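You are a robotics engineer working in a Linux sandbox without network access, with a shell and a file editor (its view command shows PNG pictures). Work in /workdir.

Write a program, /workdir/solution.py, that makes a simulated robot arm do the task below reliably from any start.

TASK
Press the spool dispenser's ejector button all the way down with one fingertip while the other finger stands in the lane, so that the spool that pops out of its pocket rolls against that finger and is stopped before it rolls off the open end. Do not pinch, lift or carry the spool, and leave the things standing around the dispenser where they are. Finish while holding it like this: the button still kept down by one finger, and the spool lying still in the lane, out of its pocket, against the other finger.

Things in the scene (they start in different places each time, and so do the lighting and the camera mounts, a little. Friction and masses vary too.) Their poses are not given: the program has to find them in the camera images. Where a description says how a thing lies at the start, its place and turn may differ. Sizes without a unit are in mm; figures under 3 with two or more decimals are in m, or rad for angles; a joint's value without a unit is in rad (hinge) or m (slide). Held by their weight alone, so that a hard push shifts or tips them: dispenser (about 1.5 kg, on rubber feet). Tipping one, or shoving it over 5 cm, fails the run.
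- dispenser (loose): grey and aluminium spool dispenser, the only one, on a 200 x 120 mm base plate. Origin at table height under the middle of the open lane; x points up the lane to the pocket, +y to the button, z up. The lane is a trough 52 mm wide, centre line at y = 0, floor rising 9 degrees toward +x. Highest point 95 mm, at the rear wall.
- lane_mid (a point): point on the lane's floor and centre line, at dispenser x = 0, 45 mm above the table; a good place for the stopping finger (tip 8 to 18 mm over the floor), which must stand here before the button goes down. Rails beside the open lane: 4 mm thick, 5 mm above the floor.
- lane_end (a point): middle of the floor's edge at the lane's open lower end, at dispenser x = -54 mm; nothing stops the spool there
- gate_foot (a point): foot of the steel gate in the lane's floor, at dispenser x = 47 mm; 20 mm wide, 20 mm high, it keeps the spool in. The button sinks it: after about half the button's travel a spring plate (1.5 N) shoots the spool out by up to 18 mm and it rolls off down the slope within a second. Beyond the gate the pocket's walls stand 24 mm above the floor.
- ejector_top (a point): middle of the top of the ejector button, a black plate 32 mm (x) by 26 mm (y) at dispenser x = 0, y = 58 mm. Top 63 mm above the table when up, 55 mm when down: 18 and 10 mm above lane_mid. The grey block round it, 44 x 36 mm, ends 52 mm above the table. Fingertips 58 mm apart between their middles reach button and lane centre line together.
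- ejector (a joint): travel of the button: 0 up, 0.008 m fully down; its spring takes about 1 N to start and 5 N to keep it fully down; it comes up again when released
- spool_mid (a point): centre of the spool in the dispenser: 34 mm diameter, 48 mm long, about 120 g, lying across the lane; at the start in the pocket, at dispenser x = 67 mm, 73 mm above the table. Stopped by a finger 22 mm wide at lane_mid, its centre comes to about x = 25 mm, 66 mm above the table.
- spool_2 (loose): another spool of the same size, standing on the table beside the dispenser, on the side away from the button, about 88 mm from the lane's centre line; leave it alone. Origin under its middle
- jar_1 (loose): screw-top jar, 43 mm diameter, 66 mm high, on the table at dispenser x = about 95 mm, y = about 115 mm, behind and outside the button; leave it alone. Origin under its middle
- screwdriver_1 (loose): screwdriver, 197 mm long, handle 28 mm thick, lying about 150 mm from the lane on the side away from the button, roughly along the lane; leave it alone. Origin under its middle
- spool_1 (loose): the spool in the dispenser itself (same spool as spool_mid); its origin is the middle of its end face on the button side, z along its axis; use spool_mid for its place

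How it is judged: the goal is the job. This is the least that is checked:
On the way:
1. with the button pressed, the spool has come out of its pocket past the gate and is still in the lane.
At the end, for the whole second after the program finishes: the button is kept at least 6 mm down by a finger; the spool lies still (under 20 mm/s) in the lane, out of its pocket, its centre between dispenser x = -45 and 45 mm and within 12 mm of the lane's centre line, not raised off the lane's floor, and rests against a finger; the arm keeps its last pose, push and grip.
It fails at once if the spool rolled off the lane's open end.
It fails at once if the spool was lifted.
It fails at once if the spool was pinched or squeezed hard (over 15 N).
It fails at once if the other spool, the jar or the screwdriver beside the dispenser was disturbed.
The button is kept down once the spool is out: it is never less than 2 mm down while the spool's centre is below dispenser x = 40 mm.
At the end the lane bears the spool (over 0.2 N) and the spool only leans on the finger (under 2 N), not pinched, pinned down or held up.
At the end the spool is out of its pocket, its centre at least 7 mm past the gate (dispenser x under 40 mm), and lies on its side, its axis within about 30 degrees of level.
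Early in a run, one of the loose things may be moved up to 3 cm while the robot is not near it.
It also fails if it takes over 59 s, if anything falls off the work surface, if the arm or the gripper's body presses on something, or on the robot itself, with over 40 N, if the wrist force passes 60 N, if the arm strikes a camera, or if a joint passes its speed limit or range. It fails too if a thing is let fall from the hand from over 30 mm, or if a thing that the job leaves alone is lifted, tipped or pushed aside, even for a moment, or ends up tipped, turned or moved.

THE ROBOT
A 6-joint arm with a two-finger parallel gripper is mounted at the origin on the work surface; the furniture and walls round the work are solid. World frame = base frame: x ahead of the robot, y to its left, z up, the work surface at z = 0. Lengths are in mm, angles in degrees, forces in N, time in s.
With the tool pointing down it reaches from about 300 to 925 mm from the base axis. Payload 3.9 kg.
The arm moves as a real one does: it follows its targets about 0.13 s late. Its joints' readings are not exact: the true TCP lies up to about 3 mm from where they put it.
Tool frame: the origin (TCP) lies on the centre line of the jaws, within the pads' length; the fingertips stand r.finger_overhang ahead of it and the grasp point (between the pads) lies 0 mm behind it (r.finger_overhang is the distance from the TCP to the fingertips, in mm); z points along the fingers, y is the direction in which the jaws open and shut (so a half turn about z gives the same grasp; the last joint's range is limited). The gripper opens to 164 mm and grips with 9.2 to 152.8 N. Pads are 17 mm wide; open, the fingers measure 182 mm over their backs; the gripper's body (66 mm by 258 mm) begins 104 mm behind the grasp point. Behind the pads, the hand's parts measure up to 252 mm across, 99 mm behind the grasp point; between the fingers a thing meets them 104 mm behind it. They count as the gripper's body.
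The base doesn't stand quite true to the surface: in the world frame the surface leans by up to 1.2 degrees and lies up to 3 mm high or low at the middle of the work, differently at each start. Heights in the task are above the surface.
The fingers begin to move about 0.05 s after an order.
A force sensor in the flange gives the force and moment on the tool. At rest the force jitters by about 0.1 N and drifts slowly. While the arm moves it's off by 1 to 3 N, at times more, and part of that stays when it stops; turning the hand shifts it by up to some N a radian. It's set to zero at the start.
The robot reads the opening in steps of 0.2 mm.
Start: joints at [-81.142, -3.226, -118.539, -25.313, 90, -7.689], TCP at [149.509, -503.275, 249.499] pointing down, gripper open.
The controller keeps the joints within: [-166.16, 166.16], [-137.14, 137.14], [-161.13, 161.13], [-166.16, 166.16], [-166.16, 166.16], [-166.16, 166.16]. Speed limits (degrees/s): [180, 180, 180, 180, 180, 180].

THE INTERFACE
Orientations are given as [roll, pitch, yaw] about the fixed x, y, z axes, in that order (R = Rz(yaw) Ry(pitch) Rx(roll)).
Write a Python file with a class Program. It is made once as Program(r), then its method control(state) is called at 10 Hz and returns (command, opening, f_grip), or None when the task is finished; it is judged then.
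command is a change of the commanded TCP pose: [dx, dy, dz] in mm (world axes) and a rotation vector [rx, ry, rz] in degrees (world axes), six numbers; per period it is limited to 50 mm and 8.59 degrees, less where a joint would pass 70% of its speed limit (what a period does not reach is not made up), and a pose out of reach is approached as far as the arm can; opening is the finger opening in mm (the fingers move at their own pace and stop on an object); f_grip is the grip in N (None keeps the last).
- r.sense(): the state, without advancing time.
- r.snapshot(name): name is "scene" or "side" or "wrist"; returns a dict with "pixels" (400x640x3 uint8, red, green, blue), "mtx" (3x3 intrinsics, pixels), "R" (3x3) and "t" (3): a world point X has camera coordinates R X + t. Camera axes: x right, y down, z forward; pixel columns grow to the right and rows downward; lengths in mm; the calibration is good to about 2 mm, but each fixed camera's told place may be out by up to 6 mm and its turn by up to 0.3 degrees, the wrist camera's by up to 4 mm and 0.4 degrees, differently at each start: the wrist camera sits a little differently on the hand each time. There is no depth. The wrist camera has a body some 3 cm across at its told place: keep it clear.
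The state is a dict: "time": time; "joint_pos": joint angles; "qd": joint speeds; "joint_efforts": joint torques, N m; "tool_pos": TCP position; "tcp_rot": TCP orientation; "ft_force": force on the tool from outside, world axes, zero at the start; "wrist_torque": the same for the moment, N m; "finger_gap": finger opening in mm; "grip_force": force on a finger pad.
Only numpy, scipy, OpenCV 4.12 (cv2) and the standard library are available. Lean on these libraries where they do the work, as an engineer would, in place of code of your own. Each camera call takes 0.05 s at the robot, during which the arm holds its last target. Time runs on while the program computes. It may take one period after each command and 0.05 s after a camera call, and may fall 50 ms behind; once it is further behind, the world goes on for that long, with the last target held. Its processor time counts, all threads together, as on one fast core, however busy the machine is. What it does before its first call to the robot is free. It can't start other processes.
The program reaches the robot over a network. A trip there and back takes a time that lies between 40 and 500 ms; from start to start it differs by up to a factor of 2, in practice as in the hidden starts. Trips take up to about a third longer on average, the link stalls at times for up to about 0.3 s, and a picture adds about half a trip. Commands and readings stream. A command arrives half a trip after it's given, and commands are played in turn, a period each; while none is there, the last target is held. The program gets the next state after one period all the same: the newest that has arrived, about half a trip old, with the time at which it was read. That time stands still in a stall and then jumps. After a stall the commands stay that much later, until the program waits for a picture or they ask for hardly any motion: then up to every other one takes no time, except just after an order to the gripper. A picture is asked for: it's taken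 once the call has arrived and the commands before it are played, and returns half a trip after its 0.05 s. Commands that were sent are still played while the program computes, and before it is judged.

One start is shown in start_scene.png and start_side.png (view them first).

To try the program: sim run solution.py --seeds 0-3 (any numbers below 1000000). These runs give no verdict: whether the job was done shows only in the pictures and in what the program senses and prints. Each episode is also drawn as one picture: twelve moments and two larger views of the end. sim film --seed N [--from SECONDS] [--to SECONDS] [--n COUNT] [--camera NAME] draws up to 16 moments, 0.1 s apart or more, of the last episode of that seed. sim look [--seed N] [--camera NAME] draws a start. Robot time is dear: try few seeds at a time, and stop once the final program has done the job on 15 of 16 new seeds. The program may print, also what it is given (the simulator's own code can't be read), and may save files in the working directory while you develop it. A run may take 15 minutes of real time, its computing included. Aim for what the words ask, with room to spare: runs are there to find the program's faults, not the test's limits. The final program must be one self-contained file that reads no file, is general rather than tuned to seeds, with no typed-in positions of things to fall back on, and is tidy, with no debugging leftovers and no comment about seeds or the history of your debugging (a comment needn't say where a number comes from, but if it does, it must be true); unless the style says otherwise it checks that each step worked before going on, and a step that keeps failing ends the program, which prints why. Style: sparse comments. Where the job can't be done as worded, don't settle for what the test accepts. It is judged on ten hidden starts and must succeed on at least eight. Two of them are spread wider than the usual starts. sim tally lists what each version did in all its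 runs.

View /workdir/start_scene.png

View /workdir/start_side.png

```bash
cd /workdir; ls -la; sim --help; sim run --help; sim look --help; sim film --help; nproc
```

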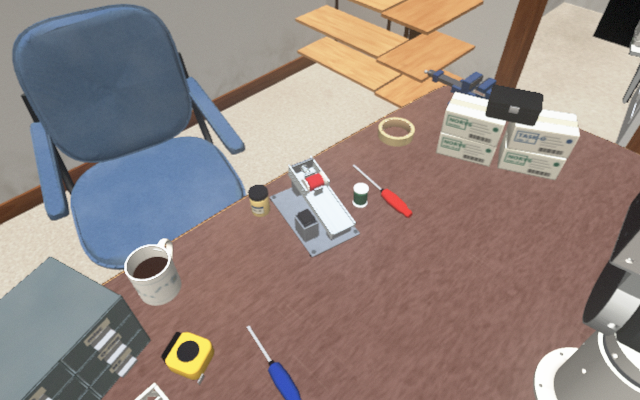

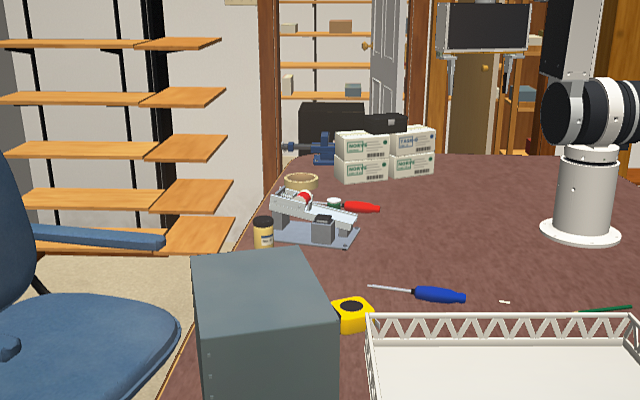

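```text
total 724
drwxr-xr-x  3 agent agent   4096 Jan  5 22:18 .
drwxr-xr-x 23 root  root    4096 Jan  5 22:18 ..
drwxr-xr-x  2 agent agent   4096 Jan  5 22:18 pics
-rw-r--r--  1 agent agent 384254 Jan  1  1970 start_scene.png
-rw-r--r--  1 agent agent 341247 Jan  1  1970 start_side.png
usage: sim [-h] {run,look,film,tally} ...

positional arguments:
  {run,look,film,tally}

options:
  -h, --help            show this help message and exit
usage: sim run [-h] [--seeds SEEDS] [--film] program

positional arguments:
  program

options:
  -h, --help     show this help message and exit
  --seeds SEEDS
  --film
usage: sim look [-h] [--seed SEED] [--camera CAMERA]

options:
  -h, --help       show this help message and exit
  --seed SEED
  --camera CAMERA
usage: sim film [-h] [--seed SEED] [--from START] [--to STOP] [--n N]
                [--camera CAMERA]

options:
  -h, --help       show this help message and exit
  --seed SEED
  --from START
  --to STOP
  --n N
  --camera CAMERA
4
```

```bash
cd /workdir; for s in 1 2 3 4 5 6 7 8; do sim look --seed $s --camera scene; done; sim look --seed 1 --camera wrist; sim look --seed 2; ls pics; python3 -c "import cv2,scipy;print(cv2.__version__,scipy.__version__)"
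```

```text
picture: /workdir/pics/look_1.png
picture: /workdir/pics/look_2.png
picture: /workdir/pics/look_3.png
picture: /workdir/pics/look_4.png
picture: /workdir/pics/look_5.png
picture: /workdir/pics/look_6.png
picture: /workdir/pics/look_7.png
picture: /workdir/pics/look_8.png
picture: /workdir/pics/look_9.png
picture: /workdir/pics/look_10.png
look_1.png
look_10.png
look_2.png
look_3.png
look_4.png
look_5.png
look_6.png
look_7.png
look_8.png
look_9.png
4.12.0 1.16.1
```

```bash
cd /workdir; python3 -c "
import cv2,numpy as np
I=[cv2.imread(f'pics/look_{i}.png') for i in range(1,11)]
print([i.shape for i in I])
I=[cv2.resize(i,(640,400)) for i in I[:9]]
cv2.imwrite('m.png',np.vstack([np.hstack(I[k:k+3]) for k in (0,3,6)]))"
```

View /workdir/m.png

```text
[(400, 640, 3), (400, 640, 3), (400, 640, 3), (400, 640, 3), (400, 640, 3), (400, 640, 3), (400, 640, 3), (400, 640, 3), (400, 640, 3), (400, 640, 3)]
```

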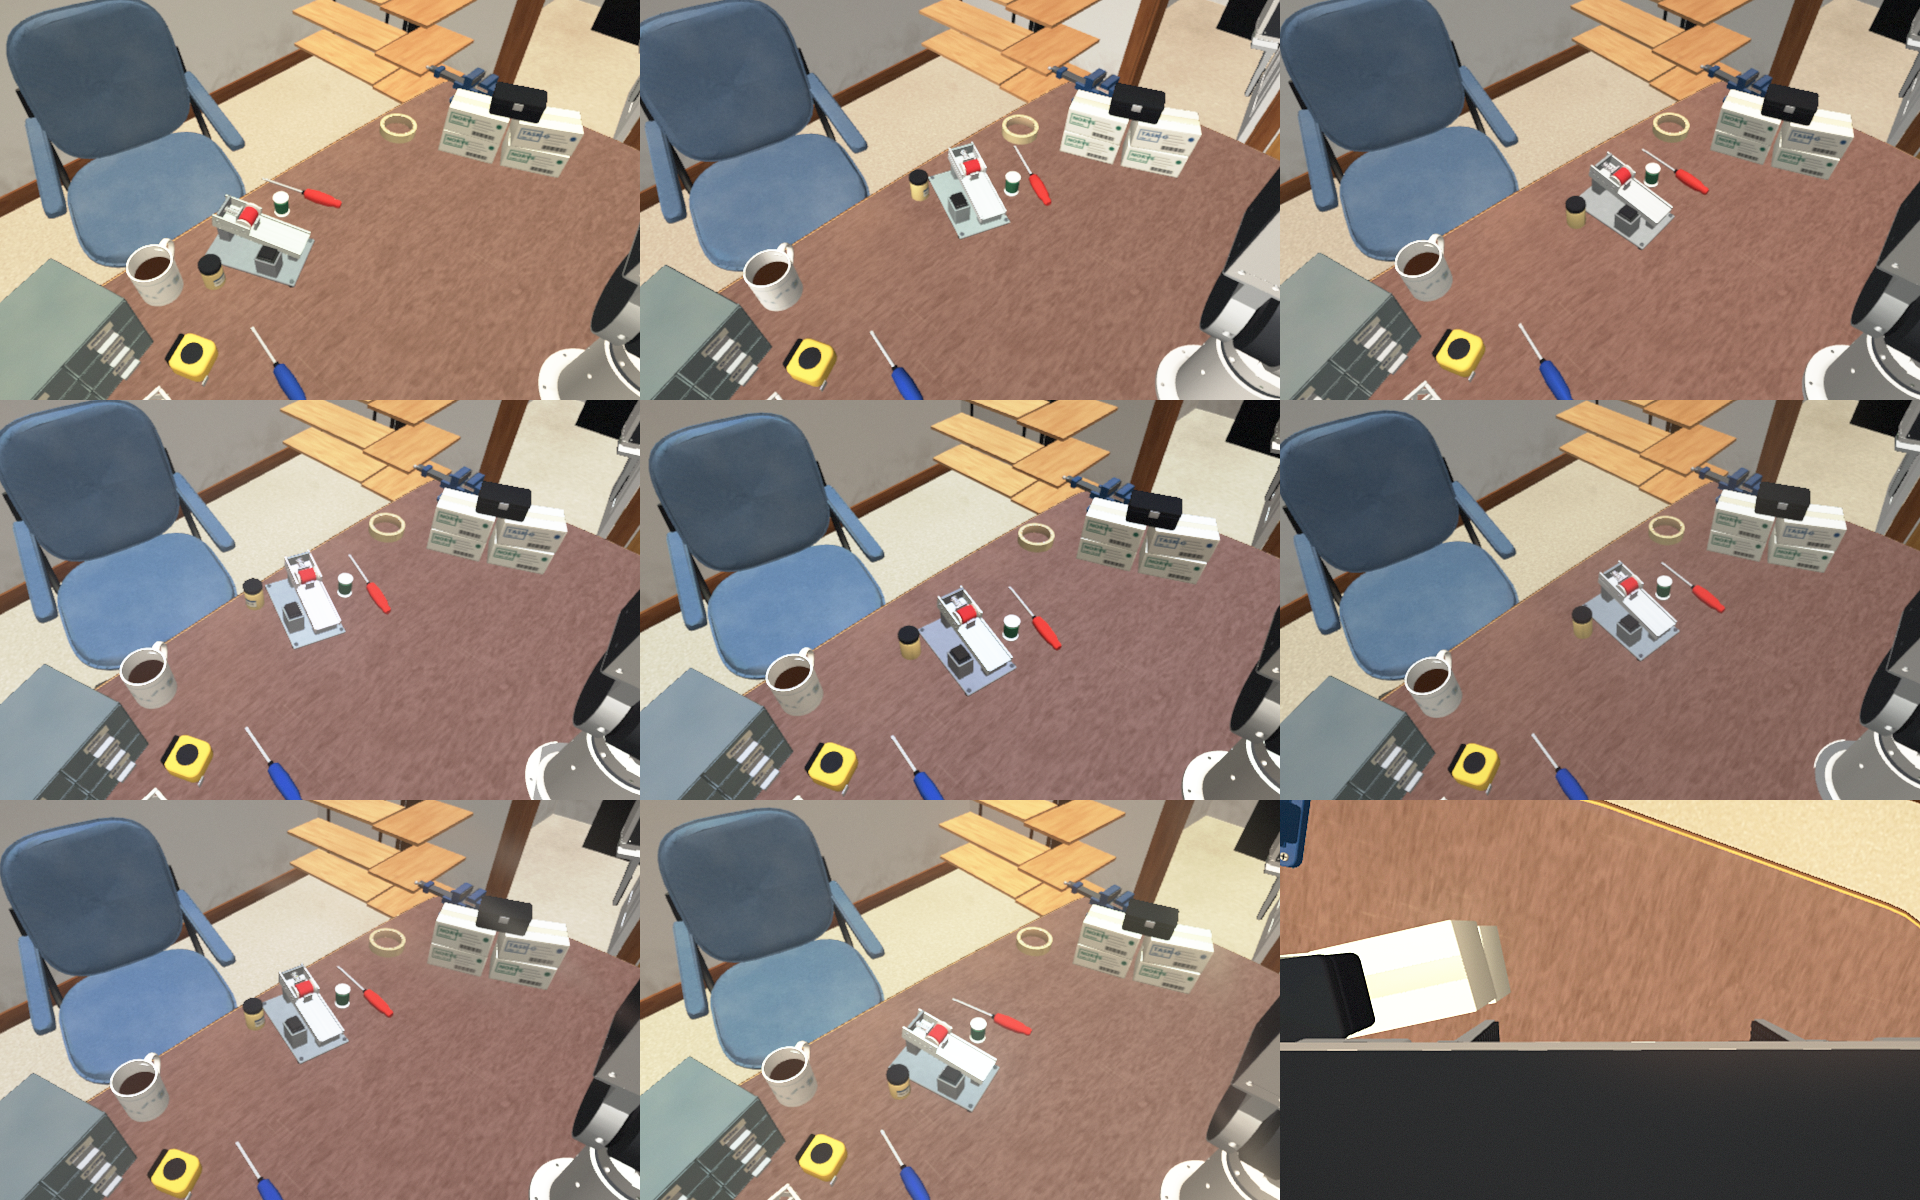

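```bash
cd /workdir; mkdir -p d; cat > p0.py <<'E'
import numpy as np, pickle
np.set_printoptions(precision=3,suppress=True)
class Program:
    def __init__(s,r):
        s.r=r
        print([a for a in dir(r) if not a.startswith('_')], r.finger_overhang)
        print(r.sense())
        o={}
        for n in ('scene','side','wrist'):
            c=r.snapshot(n); o[n]=c
            print(n,list(c),c['mtx'],c['R'],-np.array(c['R']).T@c['t'],r.sense()['time'])
        pickle.dump(o,open('/workdir/d/p0.pkl','wb'))
    def control(s,st): return None
E
sim run p0.py --seeds 1
```

```text
seed 1: ran (2.7 s)
  peaks (forces smoothed over 0.04 s; joint_speed as a share of its limit): {'wrist_N': 0.03, 'joint_speed': 0.0}
  printed:
    ['PlanningError', 'finger_overhang', 'sense', 'snapshot'] 11.0
    {'time': 0.0, 'joint_pos': array([ -81.142,   -3.206, -118.576,  -25.291,   90.   ,   -7.688]), 'qd': array([-0.016,  0.017, -0.1  ,  0.056,  0.096,  0.076]), 'joint_efforts': array([  0.497, -26.653,  29.549,  -7.834,   0.089,   0.049]), 'tool_pos': array([ 149.448, -502.871,  248.89 ]), 'tcp_rot': array([-179.989,    0.078,  -73.454]), 'ft_force': array([0., 0., 0.]), 'wrist_torque': array([0.009, 0.006, 0.003]), 'grip_force': 0.0, 'finger_gap': 164.052}
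    scene ['pixels', 'mtx', 'R', 't'] [[433.833   0.    318.994]
     [  0.    433.833 202.192]
     [  0.      0.      1.   ]] [[-0.706 -0.708  0.008]
     [-0.538  0.529 -0.657]
     [ 0.461 -0.468 -0.754]] [165.968 475.766 741.546] 0.3333
    side ['pixels', 'mtx', 'R', 't'] [[612.677   0.    322.599]
     [  0.    612.677 199.081]
     [  0.      0.      1.   ]] [[-1.    -0.028  0.009]
     [-0.018  0.348 -0.937]
     [ 0.023 -0.937 -0.349]] [ 514.604 1290.465  535.694] 0.8
    wrist ['pixels', 'mtx', 'R', 't'] [[367.656   0.    321.81 ]
     [  0.    367.656 197.069]
     [  0.      0.      1.   ]] [[-0.959 -0.285 -0.   ]
     [-0.28   0.941  0.191]
     [-0.054  0.183 -0.982]] [ 186.019 -562.101  472.75 ] 1.2667
1 run
```

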